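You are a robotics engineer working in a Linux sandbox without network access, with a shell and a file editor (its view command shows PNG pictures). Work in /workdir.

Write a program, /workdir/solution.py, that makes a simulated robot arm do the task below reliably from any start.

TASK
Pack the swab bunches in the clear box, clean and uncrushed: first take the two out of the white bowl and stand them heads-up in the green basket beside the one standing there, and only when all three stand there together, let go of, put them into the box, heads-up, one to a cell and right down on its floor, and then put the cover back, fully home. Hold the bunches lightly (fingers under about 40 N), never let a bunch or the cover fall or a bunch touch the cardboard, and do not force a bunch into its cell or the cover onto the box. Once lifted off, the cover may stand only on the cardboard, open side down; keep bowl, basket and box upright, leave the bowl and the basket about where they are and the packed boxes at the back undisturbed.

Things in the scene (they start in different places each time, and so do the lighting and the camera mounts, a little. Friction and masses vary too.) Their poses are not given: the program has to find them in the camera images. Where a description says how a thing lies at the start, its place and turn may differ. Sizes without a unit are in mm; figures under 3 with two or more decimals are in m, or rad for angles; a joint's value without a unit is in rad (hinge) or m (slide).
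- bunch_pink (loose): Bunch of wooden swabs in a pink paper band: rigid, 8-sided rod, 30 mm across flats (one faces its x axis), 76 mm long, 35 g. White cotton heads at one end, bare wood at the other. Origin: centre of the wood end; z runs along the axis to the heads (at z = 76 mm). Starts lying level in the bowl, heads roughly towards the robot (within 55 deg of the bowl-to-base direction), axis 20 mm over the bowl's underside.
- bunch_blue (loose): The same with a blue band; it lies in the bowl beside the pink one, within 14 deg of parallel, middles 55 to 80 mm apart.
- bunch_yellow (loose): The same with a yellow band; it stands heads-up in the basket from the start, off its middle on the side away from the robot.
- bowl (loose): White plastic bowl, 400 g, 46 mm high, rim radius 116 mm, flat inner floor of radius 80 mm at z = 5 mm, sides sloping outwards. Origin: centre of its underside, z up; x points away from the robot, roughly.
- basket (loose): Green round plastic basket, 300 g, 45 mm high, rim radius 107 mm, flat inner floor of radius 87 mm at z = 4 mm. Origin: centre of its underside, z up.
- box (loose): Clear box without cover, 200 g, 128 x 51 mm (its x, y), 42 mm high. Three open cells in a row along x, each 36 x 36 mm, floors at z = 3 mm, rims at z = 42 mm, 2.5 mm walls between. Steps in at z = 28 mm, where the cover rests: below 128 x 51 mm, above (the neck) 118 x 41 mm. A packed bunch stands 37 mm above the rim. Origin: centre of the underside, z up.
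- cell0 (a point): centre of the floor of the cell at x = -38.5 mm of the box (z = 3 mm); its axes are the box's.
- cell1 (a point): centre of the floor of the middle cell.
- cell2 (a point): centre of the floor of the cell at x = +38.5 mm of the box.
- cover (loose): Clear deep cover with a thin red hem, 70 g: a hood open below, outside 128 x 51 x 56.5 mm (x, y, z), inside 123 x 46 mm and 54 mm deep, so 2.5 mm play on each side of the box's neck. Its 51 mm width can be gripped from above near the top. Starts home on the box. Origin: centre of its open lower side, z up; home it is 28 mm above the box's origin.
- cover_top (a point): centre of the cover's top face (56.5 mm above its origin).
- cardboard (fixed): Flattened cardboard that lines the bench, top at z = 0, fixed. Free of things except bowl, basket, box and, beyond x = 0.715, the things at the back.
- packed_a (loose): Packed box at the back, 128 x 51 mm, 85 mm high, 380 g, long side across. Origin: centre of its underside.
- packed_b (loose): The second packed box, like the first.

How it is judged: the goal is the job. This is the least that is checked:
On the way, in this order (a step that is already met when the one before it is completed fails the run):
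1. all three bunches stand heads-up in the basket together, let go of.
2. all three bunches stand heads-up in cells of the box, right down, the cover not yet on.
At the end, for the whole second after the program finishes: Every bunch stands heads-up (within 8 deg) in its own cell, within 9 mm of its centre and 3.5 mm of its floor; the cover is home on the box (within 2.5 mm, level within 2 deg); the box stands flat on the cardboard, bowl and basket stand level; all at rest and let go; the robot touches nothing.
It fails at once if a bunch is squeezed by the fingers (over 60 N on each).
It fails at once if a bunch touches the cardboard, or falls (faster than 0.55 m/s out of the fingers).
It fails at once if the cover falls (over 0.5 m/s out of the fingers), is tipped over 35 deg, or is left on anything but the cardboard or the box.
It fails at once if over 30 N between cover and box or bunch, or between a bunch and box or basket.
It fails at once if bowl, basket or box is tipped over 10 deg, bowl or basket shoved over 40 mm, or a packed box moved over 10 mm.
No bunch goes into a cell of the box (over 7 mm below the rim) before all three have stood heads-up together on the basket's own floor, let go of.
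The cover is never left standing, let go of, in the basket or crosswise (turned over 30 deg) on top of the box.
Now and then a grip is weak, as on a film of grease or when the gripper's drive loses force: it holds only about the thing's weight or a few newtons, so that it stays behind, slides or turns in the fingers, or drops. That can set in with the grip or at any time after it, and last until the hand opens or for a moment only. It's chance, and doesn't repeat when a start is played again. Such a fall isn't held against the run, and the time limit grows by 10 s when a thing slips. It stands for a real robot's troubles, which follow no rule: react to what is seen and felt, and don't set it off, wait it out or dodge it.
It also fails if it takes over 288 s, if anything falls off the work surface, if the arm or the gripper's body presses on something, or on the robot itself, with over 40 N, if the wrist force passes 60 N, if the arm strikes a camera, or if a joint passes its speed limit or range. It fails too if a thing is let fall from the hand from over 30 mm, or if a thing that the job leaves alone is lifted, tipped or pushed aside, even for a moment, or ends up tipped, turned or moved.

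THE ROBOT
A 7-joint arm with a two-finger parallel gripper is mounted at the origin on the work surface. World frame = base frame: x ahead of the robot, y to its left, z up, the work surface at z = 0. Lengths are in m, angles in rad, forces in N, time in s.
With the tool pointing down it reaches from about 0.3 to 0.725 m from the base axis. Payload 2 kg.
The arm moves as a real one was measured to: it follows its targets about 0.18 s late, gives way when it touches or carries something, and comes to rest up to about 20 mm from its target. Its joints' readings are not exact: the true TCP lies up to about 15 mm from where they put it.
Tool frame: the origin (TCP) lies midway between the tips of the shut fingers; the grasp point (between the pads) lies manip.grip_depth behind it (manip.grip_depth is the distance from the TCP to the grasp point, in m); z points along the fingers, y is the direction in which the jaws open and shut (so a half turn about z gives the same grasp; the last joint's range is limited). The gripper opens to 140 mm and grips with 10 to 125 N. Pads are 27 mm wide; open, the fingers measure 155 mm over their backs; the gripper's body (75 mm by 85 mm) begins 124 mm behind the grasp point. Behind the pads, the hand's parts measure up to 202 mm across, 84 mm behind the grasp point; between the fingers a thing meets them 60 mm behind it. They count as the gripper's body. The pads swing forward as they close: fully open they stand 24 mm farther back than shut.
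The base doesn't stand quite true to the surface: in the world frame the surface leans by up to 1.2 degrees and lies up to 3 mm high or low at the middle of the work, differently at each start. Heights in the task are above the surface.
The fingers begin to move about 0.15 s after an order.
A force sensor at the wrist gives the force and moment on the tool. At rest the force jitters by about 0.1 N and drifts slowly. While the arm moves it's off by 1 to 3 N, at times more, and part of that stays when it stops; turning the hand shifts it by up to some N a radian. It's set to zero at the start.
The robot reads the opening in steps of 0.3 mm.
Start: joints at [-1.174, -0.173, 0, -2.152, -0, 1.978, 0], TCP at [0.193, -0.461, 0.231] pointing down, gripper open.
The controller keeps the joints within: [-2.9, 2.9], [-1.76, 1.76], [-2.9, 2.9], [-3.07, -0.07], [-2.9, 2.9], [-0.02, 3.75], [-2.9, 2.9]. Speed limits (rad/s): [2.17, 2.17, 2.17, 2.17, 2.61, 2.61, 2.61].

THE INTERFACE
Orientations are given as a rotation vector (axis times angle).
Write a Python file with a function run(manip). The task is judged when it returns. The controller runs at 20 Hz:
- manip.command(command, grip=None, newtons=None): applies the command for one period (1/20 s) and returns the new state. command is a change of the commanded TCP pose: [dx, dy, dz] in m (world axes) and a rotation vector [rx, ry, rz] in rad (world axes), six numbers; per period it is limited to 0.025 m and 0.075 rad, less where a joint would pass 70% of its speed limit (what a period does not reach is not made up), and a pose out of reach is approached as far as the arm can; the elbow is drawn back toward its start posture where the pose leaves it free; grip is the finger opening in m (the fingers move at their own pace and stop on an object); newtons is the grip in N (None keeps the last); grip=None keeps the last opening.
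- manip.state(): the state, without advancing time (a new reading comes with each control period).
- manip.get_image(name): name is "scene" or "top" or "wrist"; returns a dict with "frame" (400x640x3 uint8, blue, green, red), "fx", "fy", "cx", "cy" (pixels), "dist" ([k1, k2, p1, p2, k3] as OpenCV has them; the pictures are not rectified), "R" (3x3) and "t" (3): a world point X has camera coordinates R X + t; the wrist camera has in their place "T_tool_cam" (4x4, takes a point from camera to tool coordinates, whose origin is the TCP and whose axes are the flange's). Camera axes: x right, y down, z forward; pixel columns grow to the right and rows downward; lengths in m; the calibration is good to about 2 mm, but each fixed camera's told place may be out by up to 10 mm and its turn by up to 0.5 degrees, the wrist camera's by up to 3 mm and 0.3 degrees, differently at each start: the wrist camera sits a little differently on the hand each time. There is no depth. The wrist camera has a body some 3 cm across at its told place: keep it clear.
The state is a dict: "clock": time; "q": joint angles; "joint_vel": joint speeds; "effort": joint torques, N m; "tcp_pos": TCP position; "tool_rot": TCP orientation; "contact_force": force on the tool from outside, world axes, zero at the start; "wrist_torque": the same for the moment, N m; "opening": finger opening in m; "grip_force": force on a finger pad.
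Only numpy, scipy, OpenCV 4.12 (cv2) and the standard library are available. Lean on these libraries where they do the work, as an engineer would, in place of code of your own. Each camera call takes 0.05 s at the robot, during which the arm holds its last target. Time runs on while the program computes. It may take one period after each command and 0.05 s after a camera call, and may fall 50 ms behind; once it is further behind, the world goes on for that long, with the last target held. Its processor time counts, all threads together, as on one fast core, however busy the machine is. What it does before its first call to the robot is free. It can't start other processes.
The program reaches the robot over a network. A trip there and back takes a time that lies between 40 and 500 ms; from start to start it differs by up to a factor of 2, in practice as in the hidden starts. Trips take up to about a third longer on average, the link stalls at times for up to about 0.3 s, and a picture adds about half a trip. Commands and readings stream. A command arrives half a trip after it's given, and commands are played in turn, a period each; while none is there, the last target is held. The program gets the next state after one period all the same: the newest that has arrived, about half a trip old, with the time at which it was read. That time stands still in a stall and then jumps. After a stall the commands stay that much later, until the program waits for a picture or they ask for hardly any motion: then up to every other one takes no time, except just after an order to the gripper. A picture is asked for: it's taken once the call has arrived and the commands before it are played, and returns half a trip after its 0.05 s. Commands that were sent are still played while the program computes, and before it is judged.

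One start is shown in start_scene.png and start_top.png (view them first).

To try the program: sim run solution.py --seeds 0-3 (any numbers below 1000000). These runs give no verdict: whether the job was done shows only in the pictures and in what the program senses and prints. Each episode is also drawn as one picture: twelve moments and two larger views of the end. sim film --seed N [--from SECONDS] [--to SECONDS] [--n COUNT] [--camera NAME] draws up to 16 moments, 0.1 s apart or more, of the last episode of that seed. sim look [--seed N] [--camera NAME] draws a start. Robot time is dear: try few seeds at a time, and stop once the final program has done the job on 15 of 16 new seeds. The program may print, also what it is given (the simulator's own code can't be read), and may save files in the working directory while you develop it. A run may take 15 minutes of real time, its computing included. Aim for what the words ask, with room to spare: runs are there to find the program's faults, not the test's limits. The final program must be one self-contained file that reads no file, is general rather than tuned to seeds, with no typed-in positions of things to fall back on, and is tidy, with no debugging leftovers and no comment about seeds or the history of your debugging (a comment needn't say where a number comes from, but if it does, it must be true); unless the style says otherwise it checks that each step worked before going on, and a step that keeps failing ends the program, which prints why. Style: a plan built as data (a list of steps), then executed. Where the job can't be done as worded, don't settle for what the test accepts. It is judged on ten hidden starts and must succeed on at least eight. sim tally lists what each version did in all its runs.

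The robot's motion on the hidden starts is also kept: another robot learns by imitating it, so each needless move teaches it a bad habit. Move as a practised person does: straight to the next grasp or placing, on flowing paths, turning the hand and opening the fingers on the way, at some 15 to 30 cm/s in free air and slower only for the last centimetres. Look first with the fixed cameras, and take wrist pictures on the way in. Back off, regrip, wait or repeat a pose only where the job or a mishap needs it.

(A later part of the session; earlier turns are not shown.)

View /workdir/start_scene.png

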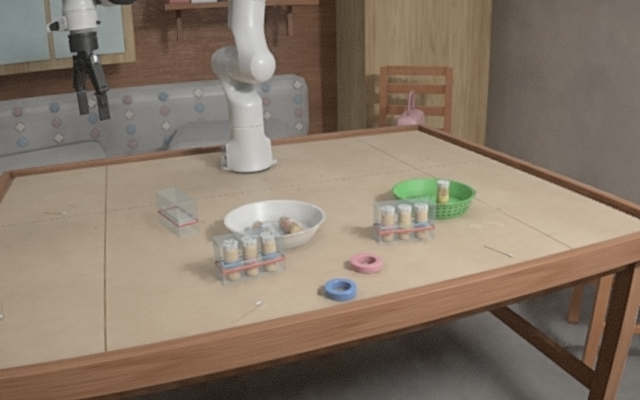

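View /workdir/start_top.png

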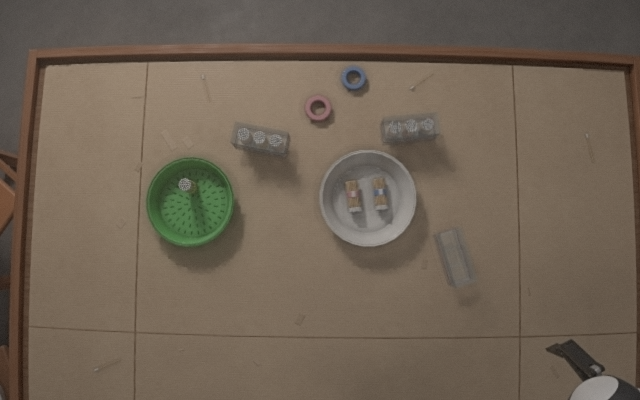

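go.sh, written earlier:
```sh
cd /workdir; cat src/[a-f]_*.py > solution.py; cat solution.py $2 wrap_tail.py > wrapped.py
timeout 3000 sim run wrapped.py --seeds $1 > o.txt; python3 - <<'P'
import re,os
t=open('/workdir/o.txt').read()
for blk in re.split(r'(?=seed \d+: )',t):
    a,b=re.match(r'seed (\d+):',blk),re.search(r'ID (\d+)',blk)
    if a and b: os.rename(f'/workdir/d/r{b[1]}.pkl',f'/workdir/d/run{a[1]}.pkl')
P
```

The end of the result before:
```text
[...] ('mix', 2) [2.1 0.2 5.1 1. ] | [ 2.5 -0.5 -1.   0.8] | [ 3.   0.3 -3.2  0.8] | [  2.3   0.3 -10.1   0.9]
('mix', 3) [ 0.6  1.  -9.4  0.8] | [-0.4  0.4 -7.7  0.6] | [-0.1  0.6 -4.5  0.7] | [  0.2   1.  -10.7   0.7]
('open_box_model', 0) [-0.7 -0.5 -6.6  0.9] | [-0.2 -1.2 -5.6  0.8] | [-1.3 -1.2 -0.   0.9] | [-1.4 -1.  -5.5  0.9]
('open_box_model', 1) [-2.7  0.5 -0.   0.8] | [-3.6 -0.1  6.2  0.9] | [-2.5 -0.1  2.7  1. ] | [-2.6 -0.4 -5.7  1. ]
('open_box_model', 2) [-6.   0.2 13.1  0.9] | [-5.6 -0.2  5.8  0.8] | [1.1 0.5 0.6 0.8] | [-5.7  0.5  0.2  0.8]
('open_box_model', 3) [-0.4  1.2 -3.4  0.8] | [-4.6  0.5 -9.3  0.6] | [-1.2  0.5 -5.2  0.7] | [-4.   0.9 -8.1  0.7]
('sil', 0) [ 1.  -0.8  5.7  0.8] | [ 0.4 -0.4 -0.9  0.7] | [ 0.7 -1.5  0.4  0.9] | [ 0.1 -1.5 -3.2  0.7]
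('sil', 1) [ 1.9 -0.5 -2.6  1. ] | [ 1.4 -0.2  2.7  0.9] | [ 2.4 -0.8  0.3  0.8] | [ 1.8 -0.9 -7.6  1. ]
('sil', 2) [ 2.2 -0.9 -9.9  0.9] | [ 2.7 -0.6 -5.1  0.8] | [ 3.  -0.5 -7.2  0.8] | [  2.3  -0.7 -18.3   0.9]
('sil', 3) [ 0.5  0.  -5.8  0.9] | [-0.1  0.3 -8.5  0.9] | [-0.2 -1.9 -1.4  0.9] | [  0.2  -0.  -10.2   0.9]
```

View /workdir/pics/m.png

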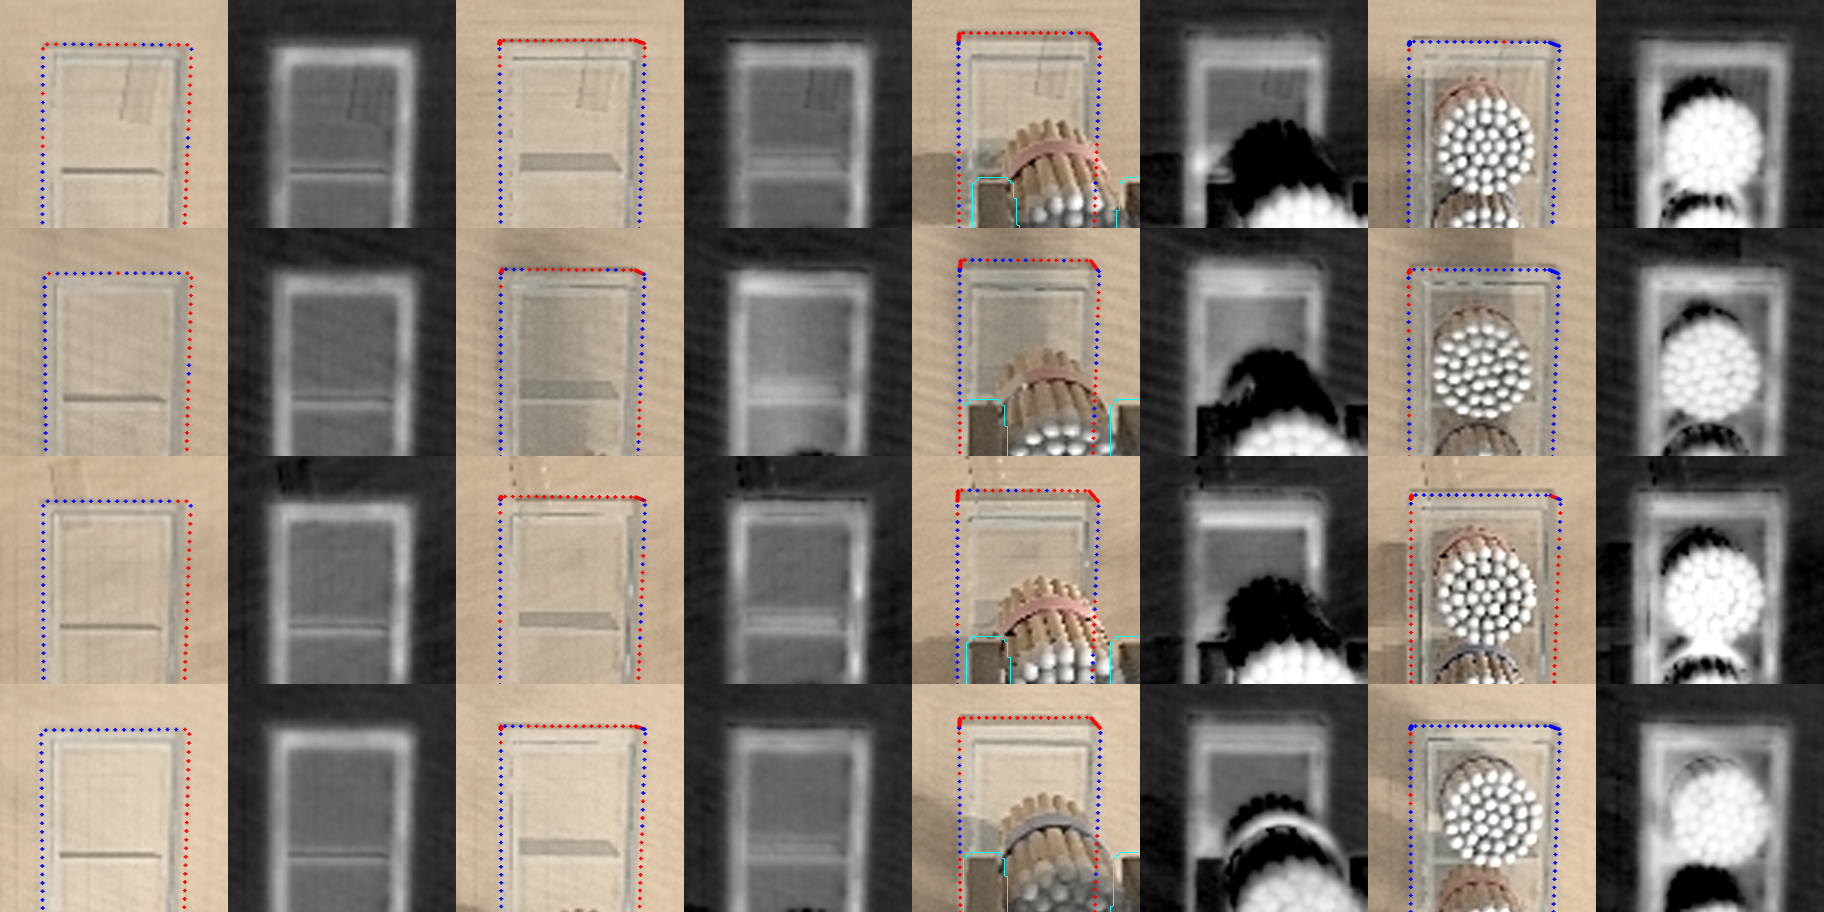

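```bash
cd /workdir; cat > t7.py <<'E'
exec(open('dev.py').read());import sys
for seed in sys.argv[1:]:
    G,L,V=load(seed)
    for i,(n,im,st,k,j) in enumerate(G['looks']):
        if n!='wrist':continue
        v=lambda s:(kinematics(s['q'])[1]@s['joint_vel'])[:3]*1e3
        a,b=G['ticks'][k-1][1],G['ticks'][k][1]
        print(seed,i,[f[1][:5] for f in G['fits'] if f[0]==i][:2],np.round([st['clock']-a['clock'],b['clock']-st['clock']],2),v(a).round(0),v(st).round(0),v(b).round(0),((st['tcp_pos']-G['ticks'][k-1][0][:3,3])*1e3).round(1))
E
python3 t7.py 0 2
```

```text
0 0 ['cover'] [0.16 0.05] [48. 31. -5.] [ 1.  1. -6.] [-3. -0. -7.] [-1.2 -0.2  0.6]
0 1 ['cover'] [0.17 0.05] [   4. -110.  -83.] [12. -2. 11.] [13. -4. 11.] [-2.1 -1.7 -2.1]
0 2 ['bowl_', 'headl'] [0.18 0.05] [ 24. -18. -36.] [-3.  1. -8.] [-6.  4. -9.] [-0.7 -6.9  8. ]
0 3 ['bunch', 'baske'] [0.17 0.05] [ 10. -34. -66.] [13.  1. 18.] [ 7.  3. 11.] [-0.3  2.8 -3. ]
0 4 ['bowl_', 'headl'] [0.19 0.05] [-20.  59. -11.] [-6.  8. -5.] [-6.  2. -8.] [-0.9 -2.1  1.6]
0 5 ['bunch', 'baske'] [0.16 0.05] [  9.  -5. -38.] [ 9. 11.  4.] [12. 12.  9.] [-1.6  1.5 -2.9]
0 6 ['baske', 'heads'] [0.34 0.1 ] [15. 20.  4.] [ -5. -23.  -7.] [ -3. -17.  -9.] [0.7 3.7 1.9]
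0 7 ['bunch', 'open_'] [0.31 0.05] [-94. -95. -21.] [ 1.  4. -1.] [-2. -1. -1.] [ 1.6 -0.3 -1.2]
0 8 ['baske', 'heads'] [0.17 0.05] [27. 33.  8.] [1. 1. 1.] [-0. -1. -0.] [-1.8 -0.4  1.3]
0 9 ['bunch', 'open_'] [0.16 0.05] [-16. -33.  14.] [-0.  1.  0.] [-0.  4. -2.] [ 0.8  0.5 -0.6]
0 10 ['bunch', 'bunch'] [0.25 0.15] [-0.  0. -0.] [-0. -0. -0.] [ 0.  0. -0.] [0.8 0.  4.1]
0 11 ['baske', 'heads'] [0.16 0.05] [33. 35. -0.] [ 1.  0. -2.] [-1. -1. -0.] [-1.1  0.1 -0.3]
0 12 ['bunch', 'open_'] [0.24 0.05] [-17. -17.  19.] [-7. -8.  1.] [-8. -7. -1.] [ 2.9  3.2 -1.2]
0 13 ['open_', 'heads'] [0.17 0.05] [97. -9. 59.] [-15.   6.  -2.] [-9.  5. -2.] [ 1.5  0.1 -0.9]
0 14 ['cover'] [0.16 0.05] [  1.   4. -47.] [ 7. -5.  0.] [ 3. -4. -1.] [ 0.1 -1.8  2.4]
0 15 ['cover'] [0.16 0.05] [-23. 115. -14.] [ 2. -8. 17.] [ 2. -3.  8.] [-1.6  2.2 -3.7]
Traceback (most recent call last):
  File "/workdir/t7.py", line 7, in <module>
    a,b=G['ticks'][k-1][1],G['ticks'][k][1]
                           ~~~~~~~~~~^^^
IndexError: list index out of range
```

```bash
cd /workdir; cat > t8.py <<'E'
exec(open('dev.py').read());import sys
O=[]
for seed in sys.argv[1:]:
    G,L,V=load(seed);F=[f for f in G['fits'] if f[0]>=0]
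    for f in (F[0],F[-1]):
        v=V[f[0]];T=f[6] if f is F[0] else half_turned(f[6])
        g=np.stack([*np.mgrid[-.072:.072:.0002,-.033:.033:.0002],np.zeros((720,330))+.013],-1)
        px=np.float32(v.project(apply(T,g.reshape(-1,3)))).reshape(720,330,2);im=cv2.remap(cv2.remap(v.frame,*L.maps,cv2.INTER_CUBIC),px,None,cv2.INTER_CUBIC)
        im=np.uint8(np.clip((im-im.mean((0,1)))*2.5+140,0,255))
        cv2.rectangle(im,(int((.033-.0205)/.0002),int((.072-.059)/.0002)),(int((.033+.0205)/.0002),int((.072+.059)/.0002)),(0,255,255),1);O.append(im)
    print(seed,twist(np.eye(4),inverse(F[0][6])@half_turned(F[-1][6]))*1e3)
sheet(O,4)
E
python3 t8.py 0 1 2 4
```

View /workdir/pics/m.png

```text
0 [-2.3701  0.0162  0.44    0.8819  2.2199 -6.3363]
1 [-1.0551 -0.5791  2.0022 -2.247  -2.2176 -1.7921]
2 [-1.6198 -1.2191 -0.1804  0.2448  8.679  -7.4036]
4 [-2.1624 -0.9276  1.6428 -4.2364  3.264  -3.6253]
```

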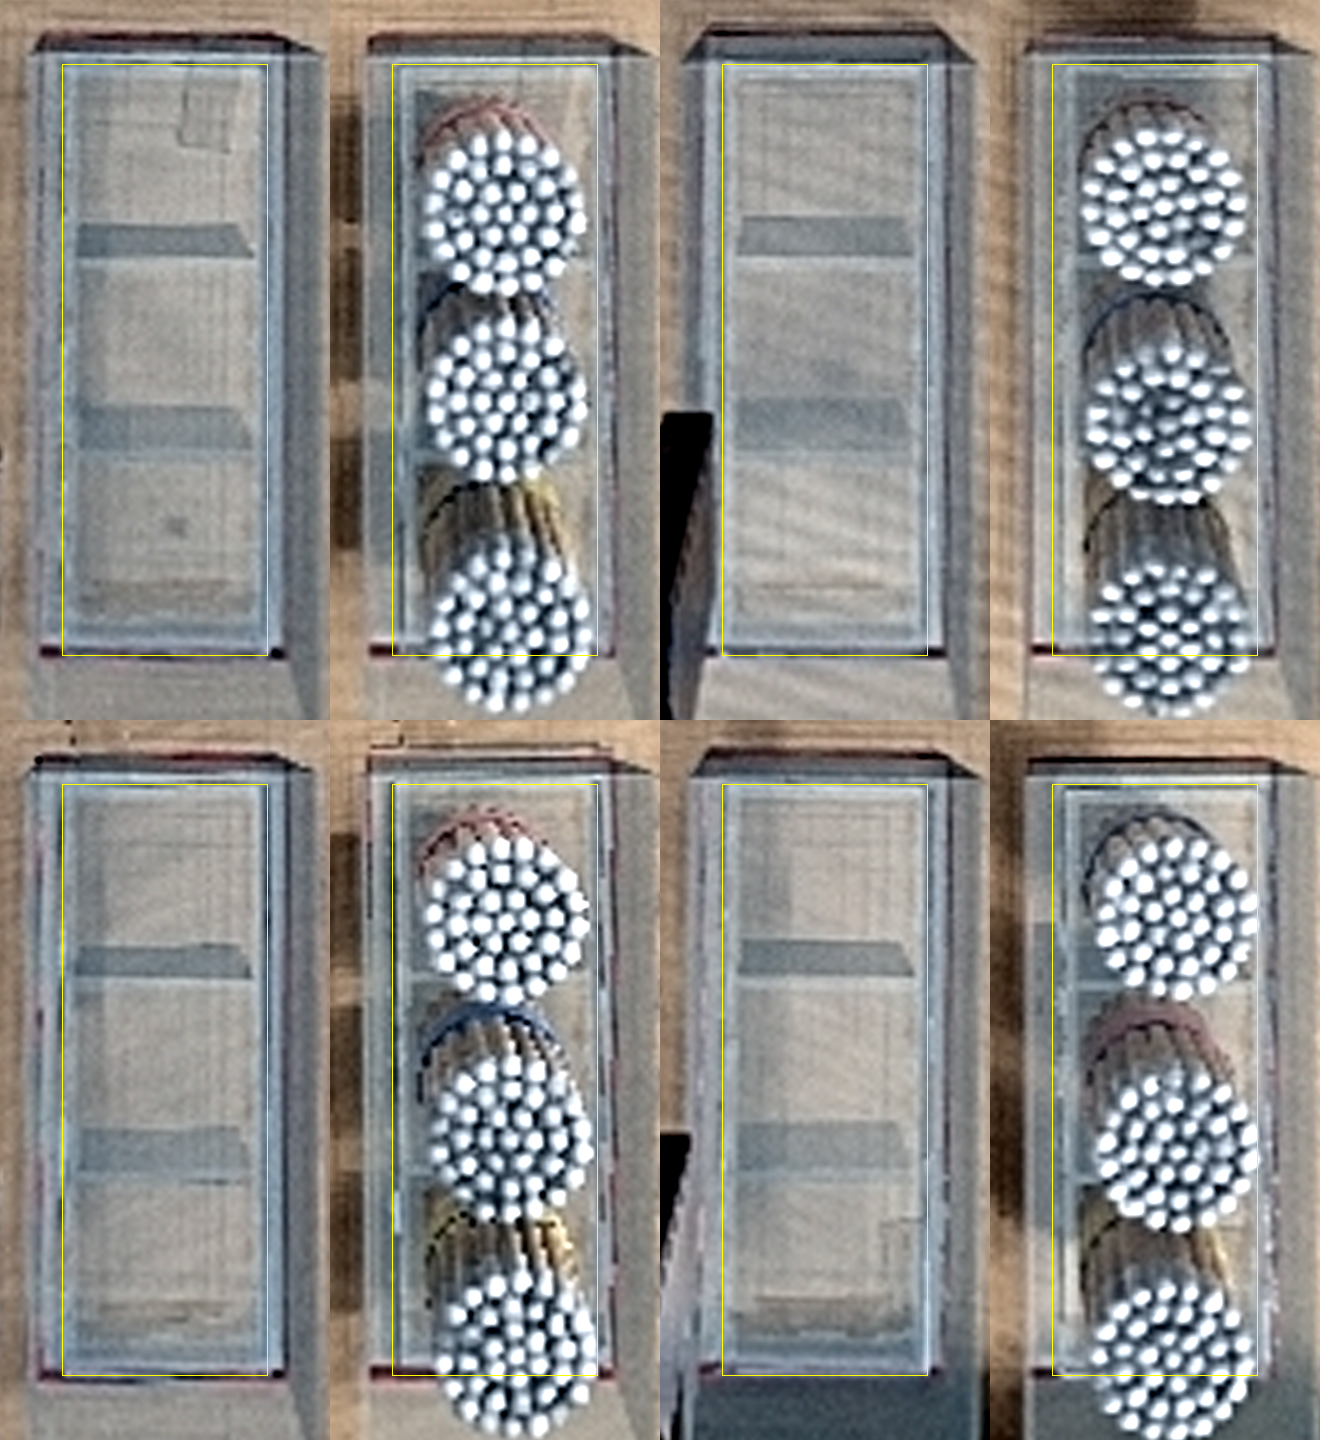

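```bash
cd /workdir && cat src/a_head.py src/b_arm.py
```

```bash
cd /workdir && cat src/c_vision.py src/d_survey.py
```

```bash
cd /workdir && cat src/e_reach.py; wc src/*; cat go.sh ov.py wrap_tail.py dev.py offsim.py
```

```bash
cd /workdir && cat src/f_job.py
```

```text
"""Pack three swab bunches into the clear box and put its cover back.

The top camera finds the things; the wrist camera measures each one again on the way in.
The job is a list of steps (make_plan) that is executed one by one and is built anew from
what the cameras show whenever a step reports a mishap.
"""
from collections import Counter, deque, namedtuple

import cv2
import numpy as np
from scipy.optimize import least_squares
from scipy.spatial.transform import Rotation

cv2.setNumThreads(1)

UP = np.array([0.0, 0.0, 1.0])


class Mishap(Exception):
    """A step did not do what it should; the plan is built anew."""


class GiveUp(Exception):
    """The job cannot go on."""


# ---------------------------------------------------------------- poses (4 x 4 matrices)

def pose(position=(0, 0, 0), rotvec=(0, 0, 0)):
    T = np.eye(4)
    T[:3, :3] = cv2.Rodrigues(np.array(rotvec, float))[0]
    T[:3, 3] = position
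    return T


def upright(position, yaw):
    return pose(position, (0, 0, yaw))


def inverse(T):
    return np.linalg.inv(T)


def apply(T, points):
    return np.asarray(points) @ T[:3, :3].T + T[:3, 3]


def twist(A, B):
    """Shift and rotation vector, in world axes, that take pose A to pose B."""
    turn = Rotation.from_matrix(B[:3, :3] @ A[:3, :3].T).as_rotvec()
    return np.concatenate([B[:3, 3] - A[:3, 3], turn])


def moved(T, step):
    """Pose T after a shift and a turn about its own origin, both in world axes."""
    out = pose(T[:3, 3] + step[:3], step[3:])
    out[:3, :3] = out[:3, :3] @ T[:3, :3]
    return out


def shifted(T, shift):
    out = T.copy()
    out[:3, 3] += shift
    return out


def at_height(T, z):
    return shifted(T, (z - T[2, 3]) * UP)


def heading(vector):
    return np.arctan2(vector[1], vector[0])


def level(yaw):
    return np.array([np.cos(yaw), np.sin(yaw), 0.0])


def wrap(angle, period=2 * np.pi):
    return (angle + period / 2) % period - period / 2


def norm(vector):
    return float(np.linalg.norm(vector))


def apart(A, B):
    """Horizontal distance between two poses."""
    return norm(A[:2, 3] - B[:2, 3])


# ---------------------------------------------------------------- the arm

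PERIOD = 0.05
# Modified Denavit-Hartenberg table (a, d, alpha).
LINKS = [(0, 0.333, 0), (0, 0, -np.pi / 2), (0, 0.316, np.pi / 2), (0.0825, 0, np.pi / 2),
         (-0.0825, 0.384, -np.pi / 2), (0, 0, np.pi / 2), (0.088, 0, np.pi / 2)]
FLANGE, TCP = 0.107, 0.35087                    # along the last joint's axis
Q_MIN = np.array([-2.9, -1.76, -2.9, -3.07, -2.9, -0.02, -2.9])
Q_MAX = np.array([2.9, 1.76, 2.9, -0.47, 2.9, 3.75, 2.9])      # joint 4: the elbow straight
Q_STEP = 0.5 * PERIOD * np.array([2.17, 2.17, 2.17, 2.17, 2.61, 2.61, 2.61])
ELBOW_PULL = np.array([0, 0, 0.03, 0, 0.03, 0, 0])             # per period, toward zero
# How the arm was measured to follow its targets.
JOINT_STIFFNESS = np.diag([40.0, 30, 50, 25, 35, 25, 10])
JOINT_DAMPING = np.diag([4.0, 6, 5, 5, 3, 2, 1])
FLANGE_STIFFNESS = np.array([400.0, 400, 400, 15, 15, 15])
FLANGE_DAMPING = np.array([37.0, 37, 37, 2, 2, 2])
FRICTION = np.array([0.7, 0.75, 0.7, 0.72, 0.82, 0.72, 0.31])
INERTIA = np.diag([1.5, 2.4, 1.35, 1.15, 0.12, 0.1, 0.05])
INERTIA[0, 2] = INERTIA[2, 0] = 1.15
INERTIA[1, 3] = INERTIA[3, 1] = -1.2

CRUISE, LIFT, NEAR, CREEP = 0.28, 0.17, 0.12, 0.035     # m/s
TURN_RATE = 1.15                                # rad/s
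LEVER = np.array([1, 1, 1, 0.1, 0.1, 0.1])      # weighs a turn against a shift

# One stroke of a path. It begins when the stroke before it has `blend` metres left to go.
Stroke = namedtuple("Stroke", "pose speed blend", defaults=(CRUISE, 0.0))

_LINK_POSES = [pose(rotvec=(alpha, 0, 0)) @ pose((a, 0, d)) for a, d, alpha in LINKS]


def kinematics(q, reach=TCP):
    """Pose and Jacobian of the point `reach` along the last joint's axis."""
    T, frames = np.eye(4), np.empty((7, 4, 4))
    for i, (c, s) in enumerate(zip(np.cos(q), np.sin(q))):
        T = T @ _LINK_POSES[i] @ [[c, -s, 0, 0], [s, c, 0, 0], [0, 0, 1, 0], [0, 0, 0, 1]]
        frames[i] = T
    T = shifted(T, reach * T[:3, 2])
    axes = frames[:, :3, 2]
    return T, np.vstack([np.cross(axes, T[:3, 3] - frames[:, :3, 3]).T, axes.T])


def joints_for(q, target, periods=1.0):
    """The joints that the controller picks for a target near q."""
    drift = -periods * ELBOW_PULL * q
    for _ in range(2):
        T, J = kinematics(q)
        error = twist(T, target) - J @ drift
        q = q + drift + J.T @ np.linalg.solve(J @ J.T + 1e-5 * np.eye(6), error)
        drift = np.zeros(7)
    return q


class Path:
    """Strokes with smooth speed ramps, overlapping in time so that corners are rounded."""

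    def __init__(self, start, strokes):
        self.start, self.parts, self.duration = start, [], 0.0
        for stroke in strokes:
            step = twist(start, stroke.pose)
            length, angle = norm(step[:3]), norm(step[3:])
            cruise = max(length / stroke.speed, angle / TURN_RATE, 0.2)
            ramp = min(cruise, 0.15 + 1.6 * max(length, 0.25 * angle) / cruise)
            begin = self.duration
            if self.parts and stroke.blend:
                last, last_begin, last_cruise, last_ramp = self.parts[-1]
                times = np.linspace(0, last_cruise + last_ramp, 40)
                done = [self.progress(t, last_cruise, last_ramp) for t in times]
                share = 1 - stroke.blend / max(norm(last[:3]), 1e-6)
                begin = last_begin + np.interp(share, done, times)
            self.parts.append((step, begin, cruise, ramp))
            self.duration = max(self.duration, begin + cruise + ramp)
            start = stroke.pose

    @staticmethod
    def progress(t, cruise, ramp):
        def run_up(u):
            if u <= 0:
                return 0.0
            if u >= ramp:
                return u - ramp / 2
            return u / 2 - ramp / (2 * np.pi) * np.sin(np.pi * u / ramp)
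        return (run_up(t) - run_up(t - cruise)) / cruise

    def __call__(self, t):
        T = self.start
        for step, begin, cruise, ramp in self.parts:
            T = moved(T, step * self.progress(t - begin, cruise, ramp))
        return T


class Arm:
    """Streams paths to the robot, making up for its joint friction, lag and sag."""

    def __init__(self, manip):
        self.manip = manip
        self.state = manip.state()
        self.goal = self.pose                   # where the TCP is meant to be now
        self.sent = self.pose                   # the controller's commanded pose
        self.q = np.array(self.state["q"])      # joints for the trimmed goal
        self.q_sent = self.q                    # the same, with the lead that drives the joints
        self.sliding = np.zeros(7)              # the side from which friction acts, -1 .. 1
        self.speed = np.zeros(7)
        self.trim = np.zeros(6)                 # feedback correction of the goal
        self.goals = deque([self.goal] * 10, maxlen=10)
        self.trims = deque([self.trim], maxlen=6)
        self.forces = deque(maxlen=30)          # recent upward forces
        self.grip = self.newtons = None
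        self.watch = None                       # called after each period; may raise Mishap

    @property
    def pose(self):
        return pose(self.state["tcp_pos"], self.state["tool_rot"])

    def set_fingers(self, opening, newtons=None):
        """The order goes out with the next command."""
        self.grip, self.newtons = opening, newtons

    def tick(self, goal=None, servo=1.0):
        """One control period. `servo` scales the feedback."""
        self.goal = self.goal if goal is None else goal
        self._feed_back(servo)
        self.goals.append(self.goal)
        q = joints_for(self.q, moved(self.goal, self.trim))
        change, self.q = q - self.q, q
        self.sliding = np.clip(self.sliding + np.clip(change / 0.001, -0.5, 0.5), -1, 1)
        speed_up = 0.7 * (change / PERIOD - self.speed)
        self.speed += speed_up
        J = kinematics(q, FLANGE)[1]
        stiffness = JOINT_STIFFNESS + J.T * FLANGE_STIFFNESS @ J
        damping = JOINT_DAMPING + J.T * FLANGE_DAMPING @ J
        torque = (FRICTION * self.sliding + 0.6 * damping @ self.speed
                  + INERTIA @ speed_up / PERIOD)
        stride = q + np.linalg.solve(stiffness, torque) - self.q_sent
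        self.q_sent = self.q_sent + stride / max(1.0, np.abs(stride / Q_STEP).max() / 1.25)
        step = twist(self.sent, kinematics(self.q_sent)[0])
        step /= max(1.0, norm(step[:3]) / 0.024, norm(step[3:]) / 0.074)
        self.sent = moved(self.sent, step)
        self.state = self.manip.command(step, grip=self.grip, newtons=self.newtons)
        self.grip = self.newtons = None
        self.forces.append(self.state["contact_force"][2])
        if self.watch:
            self.watch()

    def _feed_back(self, servo):
        """Trim away the error on those axes along which the goal has been steady."""
        unrest = np.abs(twist(self.goals[0], self.goals[-3]) * LEVER)
        gain = 0.25 * servo / (1 + (unrest / 0.0012) ** 2 + (norm(unrest) / 0.06) ** 2)
        error = twist(self.pose, self.goals[-6])
        on_its_way = self.trims[-1] - self.trims[0]
        self.trim = np.clip(self.trim + gain * (error - on_its_way), -0.03, 0.03)
        self.trims.append(self.trim)

    def follow(self, strokes, until=None):
        """Run along the strokes. True if `until` ended the move early."""
        path, t, rate = Path(self.goal, strokes), 0.0, 1.0
        while t < path.duration:
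            ahead = joints_for(self.q, moved(path(t + PERIOD), self.trim))
            rate = min(1.0, rate + 0.1, 1 / max(np.abs((ahead - self.q) / Q_STEP).max(), 1e-3))
            if rate < 0.1 or (ahead < Q_MIN).any() or (ahead > Q_MAX).any():
                raise Mishap("the path leaves the arm's reach")
            t += rate * PERIOD
            self.tick(path(t))
            if until and until():
                return True
        return False

    def wait(self, seconds, until=None, servo=0.0):
        for _ in range(round(seconds / PERIOD)):
            if until and until():
                return True
            self.tick(servo=servo)
        return bool(until and until())

    def brake(self):
        """Run out smoothly from a move that was broken off."""
        step = twist(self.goals[-2], self.goals[-1])
        for share in (0.8, 0.6, 0.4, 0.2, 0.0):
            self.tick(moved(self.goal, share * step), servo=0.0)

    def stay(self):
        """Take the place where the arm has been stopped as the goal."""
        self.goal = self.pose
        self.goals.extend([self.goal] * self.goals.maxlen)
        self.q, self.speed = joints_for(self.q, moved(self.goal, self.trim)), np.zeros(7)

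    def follow_to_contact(self, strokes, newtons, linger=0.0):
        """Run along the strokes until something pushes back from below. True if it did."""
        def pushed():
            return self.forces[-1] - np.median(list(self.forces)[:-5]) > newtons
        self.forces.extend([self.state["contact_force"][2]] * self.forces.maxlen)
        if self.follow(strokes, pushed) or self.wait(linger, pushed):
            self.stay()
            return True
        return False
```

```text
# ---------------------------------------------------------------- the things (metres)

BUNCH_LENGTH, BUNCH_RADIUS = 0.076, 0.015
BAND, HEADS_FROM = (0.024, 0.0385), 0.063       # as seen along a bunch, from its wood end
TAPER = (0.0138, 0.015)                         # its radius as seen, at the wood and the heads
BOWL_FLOOR, BOWL_RADIUS = 0.005, 0.116
BASKET_FLOOR, BASKET_RADIUS = 0.004, 0.107
BOX_HALF = np.array([0.064, 0.0255])
WALL_HALF, WALL_Z = np.array([0.0595, 0.0212]), 0.036   # where the open box's walls show
CELL_FLOOR, BOX_STEP, BOX_RIM, CELL_PITCH = 0.003, 0.028, 0.042, 0.0385
COVER_HEIGHT, HEM = 0.0565, 0.002
BACK = 0.715                                    # the things to be left alone stand beyond this x
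PAD_HALF_WIDTH, PAD_THICKNESS = 0.0125, 0.0065          # as they show in the wrist picture


def ring(radius, z, count=20):
    angles = np.linspace(0, 2 * np.pi, count, endpoint=False)
    return np.column_stack([radius * np.cos(angles), radius * np.sin(angles), np.full(count, z)])


def rectangle(half, z):
    return np.array([[sx * half[0], sy * half[1], z]
                     for sx, sy in ((1, 1), (-1, 1), (-1, -1), (1, -1))])


def block(half, bottom, top):
    return np.vstack([rectangle(half, bottom), rectangle(half, top)])


BUNCH_HULL = np.vstack([ring(BUNCH_RADIUS, 0, 12), ring(BUNCH_RADIUS, BUNCH_LENGTH, 12)])
HEADS_HULL = np.vstack([ring(BUNCH_RADIUS, z, 24) for z in (HEADS_FROM, BUNCH_LENGTH - 0.002)])
BOWL_HULL = np.vstack([ring(0.083, 0), ring(BOWL_RADIUS, 0.046)])
BASKET_HULL = np.vstack([ring(0.089, 0), ring(BASKET_RADIUS, 0.045)])
COVER_HULL = block(BOX_HALF, 0, COVER_HEIGHT)
SHUT_BOX_HULL = block(BOX_HALF, 0, BOX_STEP + COVER_HEIGHT)


def tip_setback(opening):
    """How far behind the TCP the fingertips stand: they swing on links 0.1 m long."""
    return 0.001 + 0.1 * (1 - np.sqrt(1 - (opening / 0.2 - 0.049) ** 2))


def hand_hulls(opening):
    """Convex pieces of the gripper in the tool frame, as they show in the wrist picture."""
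    tip, inner = -tip_setback(opening), opening / 2

    def section(half_width, y0, y1, z):
        return [(x, y, z) for x in (-half_width, half_width) for y in (y0, y1)]
    pad = section(PAD_HALF_WIDTH, inner, inner + PAD_THICKNESS, tip) \
        + section(PAD_HALF_WIDTH, inner, inner + PAD_THICKNESS, tip - 0.066)
    links = section(0.017, inner + 0.002, inner + 0.018, tip - 0.06) \
        + section(0.013, inner + 0.002, inner + 0.042, tip - 0.07) \
        + section(0.015, 0.0075, 0.066, -0.16)
    palm = section(0.02, -0.04, 0.04, -0.152) + section(0.02, -0.04, 0.04, -0.18)
    return [np.array(part) * (1, side, 1) for part in (pad, links) for side in (1, -1)] \
        + [np.array(palm)]


# ---------------------------------------------------------------- pictures

# Picture layers. All but DARK are colour ratios against the cardboard, which shadows
# hardly change: COOL is high on clear plastic and white, WARM on wood, PALE on the
# cotton heads, GREEN on the basket and RED on the cover's hem.
COOL, WARM, PALE, GREEN, RED, DARK = range(6)
STEP, RIDGE = 0, 1                              # kinds of edge


class Lens:
    """A camera's intrinsics, and its colour balance taken from a picture of mostly cardboard."""

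    def __init__(self, shot):
        self.K = np.array([[shot["fx"], 0, shot["cx"]], [0, shot["fy"], shot["cy"]], [0, 0, 1]])
        self.maps = cv2.initUndistortRectifyMap(self.K, np.array(shot["dist"]), None, self.K,
                                                shot["frame"].shape[1::-1], cv2.CV_32FC1)
        self.balance = np.ones(3, np.float32)
        self.balance = np.median(self.balanced(shot["frame"])[100:330:2, 40:-40:2], axis=(0, 1))

    def balanced(self, frame):
        image = cv2.remap(frame, *self.maps, cv2.INTER_LINEAR, borderMode=cv2.BORDER_REPLICATE)
        return (cv2.GaussianBlur(np.float32(image), (3, 3), 0.6) + 4) / self.balance


class View:
    """One undistorted picture as layers, with the camera's pose."""

    def __init__(self, lens, frame, eye):
        self.K, self.eye, self.from_world = lens.K, eye, inverse(eye)
        image = lens.balanced(frame)
        b, g, r = cv2.split(np.log(image))
        cool, green = b - r, g - (b + r) / 2
        smooth = cv2.morphologyEx(cool, cv2.MORPH_CLOSE, np.ones((3, 3), np.uint8))
        self.layers = np.stack([cool, np.clip(-smooth + 2 * green.clip(None, 0), -0.3, 0.4),
                                np.clip(smooth, -0.1, 0.3) - 0.6 * np.clip(green, 0, 0.5),
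                                green, -green, -image[..., 1]])
        self.hidden = np.zeros(cool.shape, np.uint8)
        self.hidden[:3] = self.hidden[-3:] = self.hidden[:, :3] = self.hidden[:, -3:] = 1

    def project(self, points):
        seen = apply(self.from_world, points) @ self.K.T
        return seen[:, :2] / np.maximum(seen[:, 2:], 0.01)

    def on_plane(self, pixel, z):
        ray = self.eye[:3, :3] @ np.linalg.solve(self.K, [pixel[0], pixel[1], 1])
        return self.eye[:3, 3] + ray * (z - self.eye[2, 3]) / ray[2]

    def cover(self, hulls, margin=2):
        """Mask of the pixels that the convex bodies take up."""
        mask = np.zeros_like(self.hidden)
        for hull in hulls:
            corners = cv2.convexHull(np.int32(np.round(self.project(hull).clip(-5000, 5000))))
            cv2.fillConvexPoly(mask, corners, 1)
            cv2.polylines(mask, [corners], True, 1, max(1, 2 * margin))
        return mask

    def plan_view(self, layer, z):
        """A layer laid out on the bench grid at height z."""
        pixels = np.float32(self.project(GRID.reshape(-1, 3) + z * UP)).reshape(*GRID.shape[:2], 2)
        return cv2.remap(layer, pixels, None, cv2.INTER_LINEAR)


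# ---------------------------------------------------------------- edge models
# A model is a function of the camera's place in the thing's own frame. It returns the edge
# points to look for, one row each: point, tangent, inward direction, layer, contrast, kind.

def edge_rows(points, tangents, inward, layer, contrast, kind=STEP):
    parts = (points, tangents, inward, [layer, contrast, kind])
    return np.hstack([np.broadcast_to(p, (len(points), np.shape(p)[-1])) for p in parts])


def line_edge(a, b, inward, layer, contrast, kind=STEP, spacing=0.005):
    a, b = np.asarray(a), np.asarray(b)
    count = max(1, round(norm(b - a) / spacing))
    points = a + np.outer((np.arange(count) + 0.5) / count, b - a)
    return edge_rows(points, (b - a) / norm(b - a), inward, layer, contrast, kind)


def loop_edge(corners, layer, contrast, kind=STEP, spacing=0.005):
    centre = corners.mean(axis=0)
    return np.vstack([line_edge(a, b, centre - (a + b) / 2, layer, contrast, kind, spacing)
                      for a, b in zip(corners, np.roll(corners, -1, axis=0))])


def outline(hull, eye, layer, contrast, spacing=0.005):
    """The silhouette of a convex body."""
    axis = hull.mean(axis=0) - eye
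    across = np.linalg.svd(axis[None])[2][1:]
    flat = (hull - eye) @ across.T / ((hull - eye) @ axis)[:, None]
    order = cv2.convexHull(np.float32(flat), returnPoints=False).ravel()
    return loop_edge(hull[order], layer, contrast, spacing=spacing)


def bowl_model(eye):
    return outline(BOWL_HULL, eye, COOL, 0.15, 0.01)


def basket_model(eye):
    return outline(BASKET_HULL, eye, GREEN, 0.25, 0.01)


def cover_model(eye):
    """The red hem, and the silhouette where it shows well clear of the hem."""
    hem = loop_edge(rectangle(BOX_HALF, HEM), RED, 0.011, RIDGE)
    edge = outline(COVER_HULL, eye, COOL, 0.045)
    rays = [(r[:, :3] - eye) / np.linalg.norm(r[:, :3] - eye, axis=1, keepdims=True)
            for r in (edge, hem)]
    return np.vstack([hem, edge[(rays[0] @ rays[1].T).max(axis=1) < np.cos(0.025)]])


def shut_box_model(eye):
    return outline(SHUT_BOX_HULL, eye, COOL, 0.05)


def open_box_model(eye):
    """Seen from above, the walls show as a band of denser plastic."""
    return loop_edge(rectangle(WALL_HALF, WALL_Z), COOL, 0.03, RIDGE, 0.003)


def bunch_model(eye, heads=True):
    """`heads` is False where they are as white as the ground behind them."""
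    facing = heading(eye)
    half = np.arccos(min(BUNCH_RADIUS / max(norm(eye[:2]), 1e-6), 0.95))

    def on_skin(direction, z):
        return np.interp(z, (0, BUNCH_LENGTH), TAPER) * direction + z * UP

    def arc(z, near, inward, layer):
        angles = facing + (0 if near else np.pi) + np.linspace(-1.15, 1.15, 11)
        out = np.column_stack([np.cos(angles), np.sin(angles), np.zeros(11)])
        return edge_rows(on_skin(out, z), np.cross(UP, out), inward * UP, layer, 0.12)
    rows = [arc(0, eye[2] > 0, 1, WARM), arc(HEADS_FROM, True, -1, WARM)]
    spans = [(0.002, BAND[0] - 0.002, WARM), (BAND[1] + 0.002, HEADS_FROM - 0.002, WARM)]
    if heads:
        rows.append(arc(BUNCH_LENGTH - 0.002, eye[2] < BUNCH_LENGTH, -1, PALE))
        spans.append((HEADS_FROM + 0.002, BUNCH_LENGTH - 0.003, PALE))
    if norm(eye[:2]) > 0.5 * abs(eye[2]):       # else band and flanks are too foreshortened
        rows += [arc(BAND[0], True, -1, WARM), arc(BAND[1], True, 1, WARM)]
        rows += [line_edge(on_skin(side, z0), on_skin(side, z1), -side, layer, 0.12, spacing=0.004)
                 for side in (level(facing + half), level(facing - half))
                 for z0, z1, layer in spans]
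    return np.vstack(rows)


def headless_bunch_model(eye):
    return bunch_model(eye, heads=False)


def heads_model(eye):
    """A standing bunch from above: the pale outline of its heads."""
    return outline(HEADS_HULL, eye, PALE, 0.16)


def fingertip_edges(opening):
    """The outlines of the two pads in the tool frame, seen from the wrist camera."""
    w, z, rows = PAD_HALF_WIDTH, -tip_setback(opening), []
    for side in (1, -1):
        inner, outer = side * opening / 2, side * (opening / 2 + PAD_THICKNESS)
        corners = np.array([(-w, outer, z - 0.02), (-w, outer, z), (-w, inner, z),
                            (w, inner, z), (w, inner, z - 0.02)])
        inside = np.array([0, inner, z - 0.02])
        rows += [line_edge(a, b, inside - (a + b) / 2, DARK, 0.15, spacing=0.002)
                 for a, b in zip(corners, corners[1:])]
    return np.vstack(rows)


# ---------------------------------------------------------------- fitting a model to a picture

Fit = namedtuple("Fit", "pose quality")         # quality: share of the visible edges found


def _in_picture(view, rows, T):
    """Pixels and inward unit normals of the edge points."""
    points = apply(T, rows[:, :3])
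    pixels = view.project(points)
    along, inward = (view.project(points + 1e-3 * rows[:, k:k + 3] @ T[:3, :3].T) - pixels
                     for k in (3, 6))
    normals = along[:, ::-1] * (1, -1) / (np.linalg.norm(along, axis=1, keepdims=True) + 1e-9)
    return pixels, normals * np.where((normals * inward).sum(axis=1, keepdims=True) < 0, -1, 1)


def _nearest(image, pixels):
    height, width = image.shape[-2:]
    return (np.int32(pixels[..., 1] + 0.5).clip(0, height - 1),
            np.int32(pixels[..., 0] + 0.5).clip(0, width - 1))


def best_shift(view, model, T, reach, hidden):
    """Slide the model over the picture by up to `reach`; its best pose and mean response."""
    rows = model(apply(inverse(T), view.eye[:3, 3]))
    pixels, normals = _in_picture(view, rows, T)
    centre = apply(T, rows[:, :3].mean(axis=0))
    steps = int(reach * view.K[0, 0] / norm(centre - view.eye[:3, 3]) / 2)
    shifts = 2.0 * np.mgrid[-steps:steps + 1, -steps:steps + 1].reshape(2, -1).T
    layer, places = np.int32(rows[:, 9]), pixels + shifts[:, None]
    ridge = rows[:, 11] == RIDGE
    tap = np.where(ridge, 3.5, 2.0)[:, None] * normals
    outside, on, inside = (view.layers[(layer, *_nearest(hidden, places + k * tap))]
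                           for k in (-1, 0, 1))
    response = np.where(ridge, on - (outside + inside) / 2, inside - outside)
    seen = hidden[_nearest(hidden, places)] == 0
    score = ((response / rows[:, 10]).clip(-0.5, 1.2) * seen).sum(axis=1) \
        / np.maximum(seen.sum(axis=1), 0.6 * len(rows))
    spot = view.project(centre[None])[0] + shifts[score.argmax()]
    return Fit(shifted(T, view.on_plane(spot, centre[2]) - centre), score.max())


def _find_edges(view, rows, T, span, hidden):
    """For each visible edge point, the best place for it within `span` pixels."""
    pixels, normals = _in_picture(view, rows, T)
    offsets = np.arange(-span - 3.5, span + 3.6, 0.5)
    places = np.float32(pixels[:, None] + offsets[:, None] * normals[:, None])
    seen = ~hidden[_nearest(hidden, places[:, 2 * span + 3:2 * span + 12])].any(axis=1)
    profile = np.zeros(places.shape[:2], np.float32)
    for layer in np.unique(rows[:, 9]):
        mine = rows[:, 9] == layer
        profile[mine] = cv2.remap(view.layers[int(layer)], places[mine], None, cv2.INTER_LINEAR,
                                  borderMode=cv2.BORDER_REPLICATE)
    response = np.where(rows[:, 11:12] == RIDGE,
                        profile[:, 6:-6] - (profile[:, :-12] + profile[:, 12:]) / 2,
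                        profile[:, 9:-3] - profile[:, 3:-9]) / rows[:, 10:11]
    offsets, index = offsets[6:-6], np.arange(len(rows))
    peak = (response.clip(None, 3) * (1 - 0.4 * (offsets / span) ** 2)).argmax(axis=1)
    peak = peak.clip(1, len(offsets) - 2)
    for _ in range(2):
        peak += np.sign(response[index, peak + 1] - response[index, peak - 1]).astype(int) \
            * (np.maximum(response[index, peak + 1], response[index, peak - 1])
               > response[index, peak])
        peak = peak.clip(1, len(offsets) - 2)
    before, top, after = (response[index, peak + k] for k in (-1, 0, 1))
    found = seen & (top > 0.45) & (top >= before) & (top >= after)
    offset = offsets[peak] + 0.25 * (after - before) / np.maximum(2 * top - before - after, 1e-6)
    return seen, found, pixels + offset[:, None] * normals, normals


def fit(view, model, guess, spread, reach=0.0, hide=()):
    """Pose of a thing from its edges.

    `spread` says how far the guess may be out along and about the thing's own axes,
    `reach` how far to search the picture first, `hide` which bodies stand in front of it.
    """
    hidden = view.hidden | view.cover(hide) if len(hide) else view.hidden
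    start = best_shift(view, model, guess, reach, hidden).pose if reach else guess
    spread, x = np.array(spread), np.zeros(6)

    def at(x):
        return start @ pose(x[:3] * spread[:3], x[3:] * spread[3:])
    for span in (8, 4, 2) if reach > 0.02 else (4, 3, 2):
        rows = model(apply(inverse(at(x)), view.eye[:3, 3]))
        seen, found, spots, normals = _find_edges(view, rows, at(x), span, hidden)
        if found.sum() < 10:
            return Fit(guess, 0.0)
        points, spots, normals = rows[found, :3], spots[found], normals[found]
        weight = 1 / (0.3 * np.sqrt(len(points) / 8))

        def misfit(x):
            return ((view.project(apply(at(x), points)) - spots) * normals).sum(axis=1)

        def residuals(x):
            pixels = misfit(x)
            return np.concatenate([weight * pixels / (1 + (pixels / (0.3 * span)) ** 2) ** 0.35, x])
        x = least_squares(residuals, x, method="lm", xtol=1e-3, ftol=3e-3, max_nfev=35).x
    return Fit(at(x), (np.abs(misfit(x)) < 1.0).sum() / max(seen.sum(), 0.35 * len(rows)))


def heads_grain(view, bunch):
    """How striped the picture is where the bunch's heads should be."""
    facing = heading(apply(inverse(bunch), view.eye[:3, 3]))
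    points = [BUNCH_RADIUS * level(facing + angle) + z * UP
              for z in (0.067, 0.07, 0.073) for angle in np.linspace(-0.8, 0.8, 25)]
    shade = view.layers[DARK][_nearest(view.hidden, view.project(apply(bunch, points)))]
    return np.median(np.abs(np.diff(shade)))


def wrist_mount(lens, shot, opening):
    """The wrist camera's pose on the hand, corrected by where it sees the fingertips."""
    told = np.array(shot["T_tool_cam"])
    rows = fingertip_edges(opening)
    rows[:, :3] -= told[:3, 3]
    result = fit(View(lens, shot["frame"], told), lambda eye: rows, pose(told[:3, 3]),
                 (0.002,) * 3 + (0.002,) * 3, 0.006)
    return pose(told[:3, 3]) @ inverse(result.pose) @ told if result.quality > 0.6 else told


# ---------------------------------------------------------------- the top camera's survey

GRID_STEP = 0.005
GRID = np.stack([*np.mgrid[0.15:0.95:GRID_STEP, -0.65:0.65:GRID_STEP], np.zeros((160, 260))], -1)
ON_BENCH = (0.01, 0.01, 0.001, 0.002, 0.002, 0.1)       # spread of a thing that stands flat
LYING = (0.001, 0.01, 0.01, 0.15, 0.01, 0.001)          # the same for a lying bunch


def lying(middle, yaw):
    """Pose of a bunch that lies with its heads toward `yaw`; its y axis is level."""
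    return upright(middle, yaw) @ pose(rotvec=(0, np.pi / 2, 0)) @ pose(-BUNCH_LENGTH / 2 * UP)


def end_for_end(bunch):
    """The lying bunch whose wood takes up the same place, with its heads at the other end."""
    return bunch @ pose(HEADS_FROM * UP, (np.pi, 0, 0))


def middle_of(bunch):
    return apply(bunch, BUNCH_LENGTH / 2 * UP)


def stands(bunch):
    return bunch[2, 2] > np.cos(0.2)


def match_shape(image, half, yaw=None):
    """How well a disc (no yaw) or a rectangle with a bare border fits at each grid point."""
    x, y = GRID_STEP * np.mgrid[-28:29, -28:29]
    if yaw is None:
        outside = np.hypot(x, y) - half
    else:
        c, s = np.cos(yaw), np.sin(yaw)
        outside = np.maximum(abs(c * x + s * y) - half[0], abs(c * y - s * x) - half[1])
    inside, border = outside < 0, (outside > 0.004) & (outside < 0.018)
    return cv2.filter2D(np.float32(image), -1,
                        np.float32(inside / inside.sum() - 0.7 * border / border.sum()))


def peak_of(scores):
    return np.unravel_index(scores.argmax(), scores.shape)


def find_dishes(view):
    """Poses of the bowl and the basket."""
    green = view.layers[GREEN] > 0.2
    found = []
    for name, mask, radius, model in (
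            ("bowl", (view.layers[COOL] > 0.15) & ~green, BOWL_RADIUS, bowl_model),
            ("basket", green, BASKET_RADIUS, basket_model)):
        spot = GRID[peak_of(match_shape(view.plan_view(np.float32(mask), 0.045), radius))]
        result = fit(view, model, pose(spot), ON_BENCH)
        if result.quality < 0.4:
            raise GiveUp(f"the top camera does not show the {name}")
        found.append(result.pose)
    return found


def find_boxes(view, hide, count):
    """Rough poses of the `count` clearest box-sized things."""
    clear = (view.layers[COOL] / 0.12).clip(0, 1) * (1 - view.cover(hide, 2))
    image, yaws = view.plan_view(np.float32(clear), 0.045), np.radians(np.arange(-90, 90, 7.5))
    scores = np.stack([match_shape(image, BOX_HALF + 0.004, yaw) for yaw in yaws])
    found = []
    for _ in range(count):
        k, i, j = peak_of(scores)
        if scores[k, i, j] > 0.45:
            found.append(upright(GRID[i, j], yaws[k]))
        scores[:, np.linalg.norm(GRID - GRID[i, j], axis=-1) < 0.07] = 0
    return found


def floor_under(spot, bowl, basket):
    for dish, radius, floor in ((bowl, BOWL_RADIUS, BOWL_FLOOR),
                                (basket, BASKET_RADIUS, BASKET_FLOOR)):
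        if norm(spot[:2] - dish[:2, 3]) < radius:
            return floor
    return 0.0


def find_bunches(view, bowl, basket, hide):
    """Poses of the bunches that lie or stand outside the bodies in `hide`, best first."""
    layers, hidden = view.layers, view.hidden | view.cover(hide, 2)
    in_bowl = view.cover([apply(bowl, BOWL_HULL)], 2)
    free = np.ones_like(hidden) - (hidden | in_bowl)
    marks = (layers[WARM] > 0.08) | (cv2.erode(in_bowl, np.ones((13, 13), np.uint8)) & (layers[WARM] > -0.05)) | (cv2.erode(np.uint8(layers[PALE] > 0.17) & free,
                                              np.ones((5, 5), np.uint8)) > 0)
    _, _, stats, centres = cv2.connectedComponentsWithStats(np.uint8(marks & (hidden == 0)))
    found = []
    for area, centre in zip(stats[1:, cv2.CC_STAT_AREA], centres[1:]):
        spot = view.on_plane(centre, 0.03)
        if not (8 <= area <= 600 and 0.15 < spot[0] < 0.8 and abs(spot[1]) < 0.6):
            continue
        floor = floor_under(spot, bowl, basket)
        model = headless_bunch_model if floor == BOWL_FLOOR else bunch_model
        flat = max((best_shift(view, model, lying([*spot[:2], floor + BUNCH_RADIUS], yaw),
                               0.025, hidden) for yaw in np.radians(np.arange(0, 360, 15))),
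                   key=lambda f: f.quality)
        found.append(flat._replace(pose=fit(view, model, flat.pose, LYING).pose))
        top = view.on_plane(centre, floor + BUNCH_LENGTH)
        found.append(best_shift(view, heads_model, pose([*top[:2], floor]), 0.015, hidden))
    kept = []
    for result in sorted(found, key=lambda f: -f.quality):
        if all(norm(middle_of(result.pose) - middle_of(k.pose)) > 0.04 for k in kept):
            kept.append(result)
    return [result.pose for result in kept if result.quality > 0.6]
```

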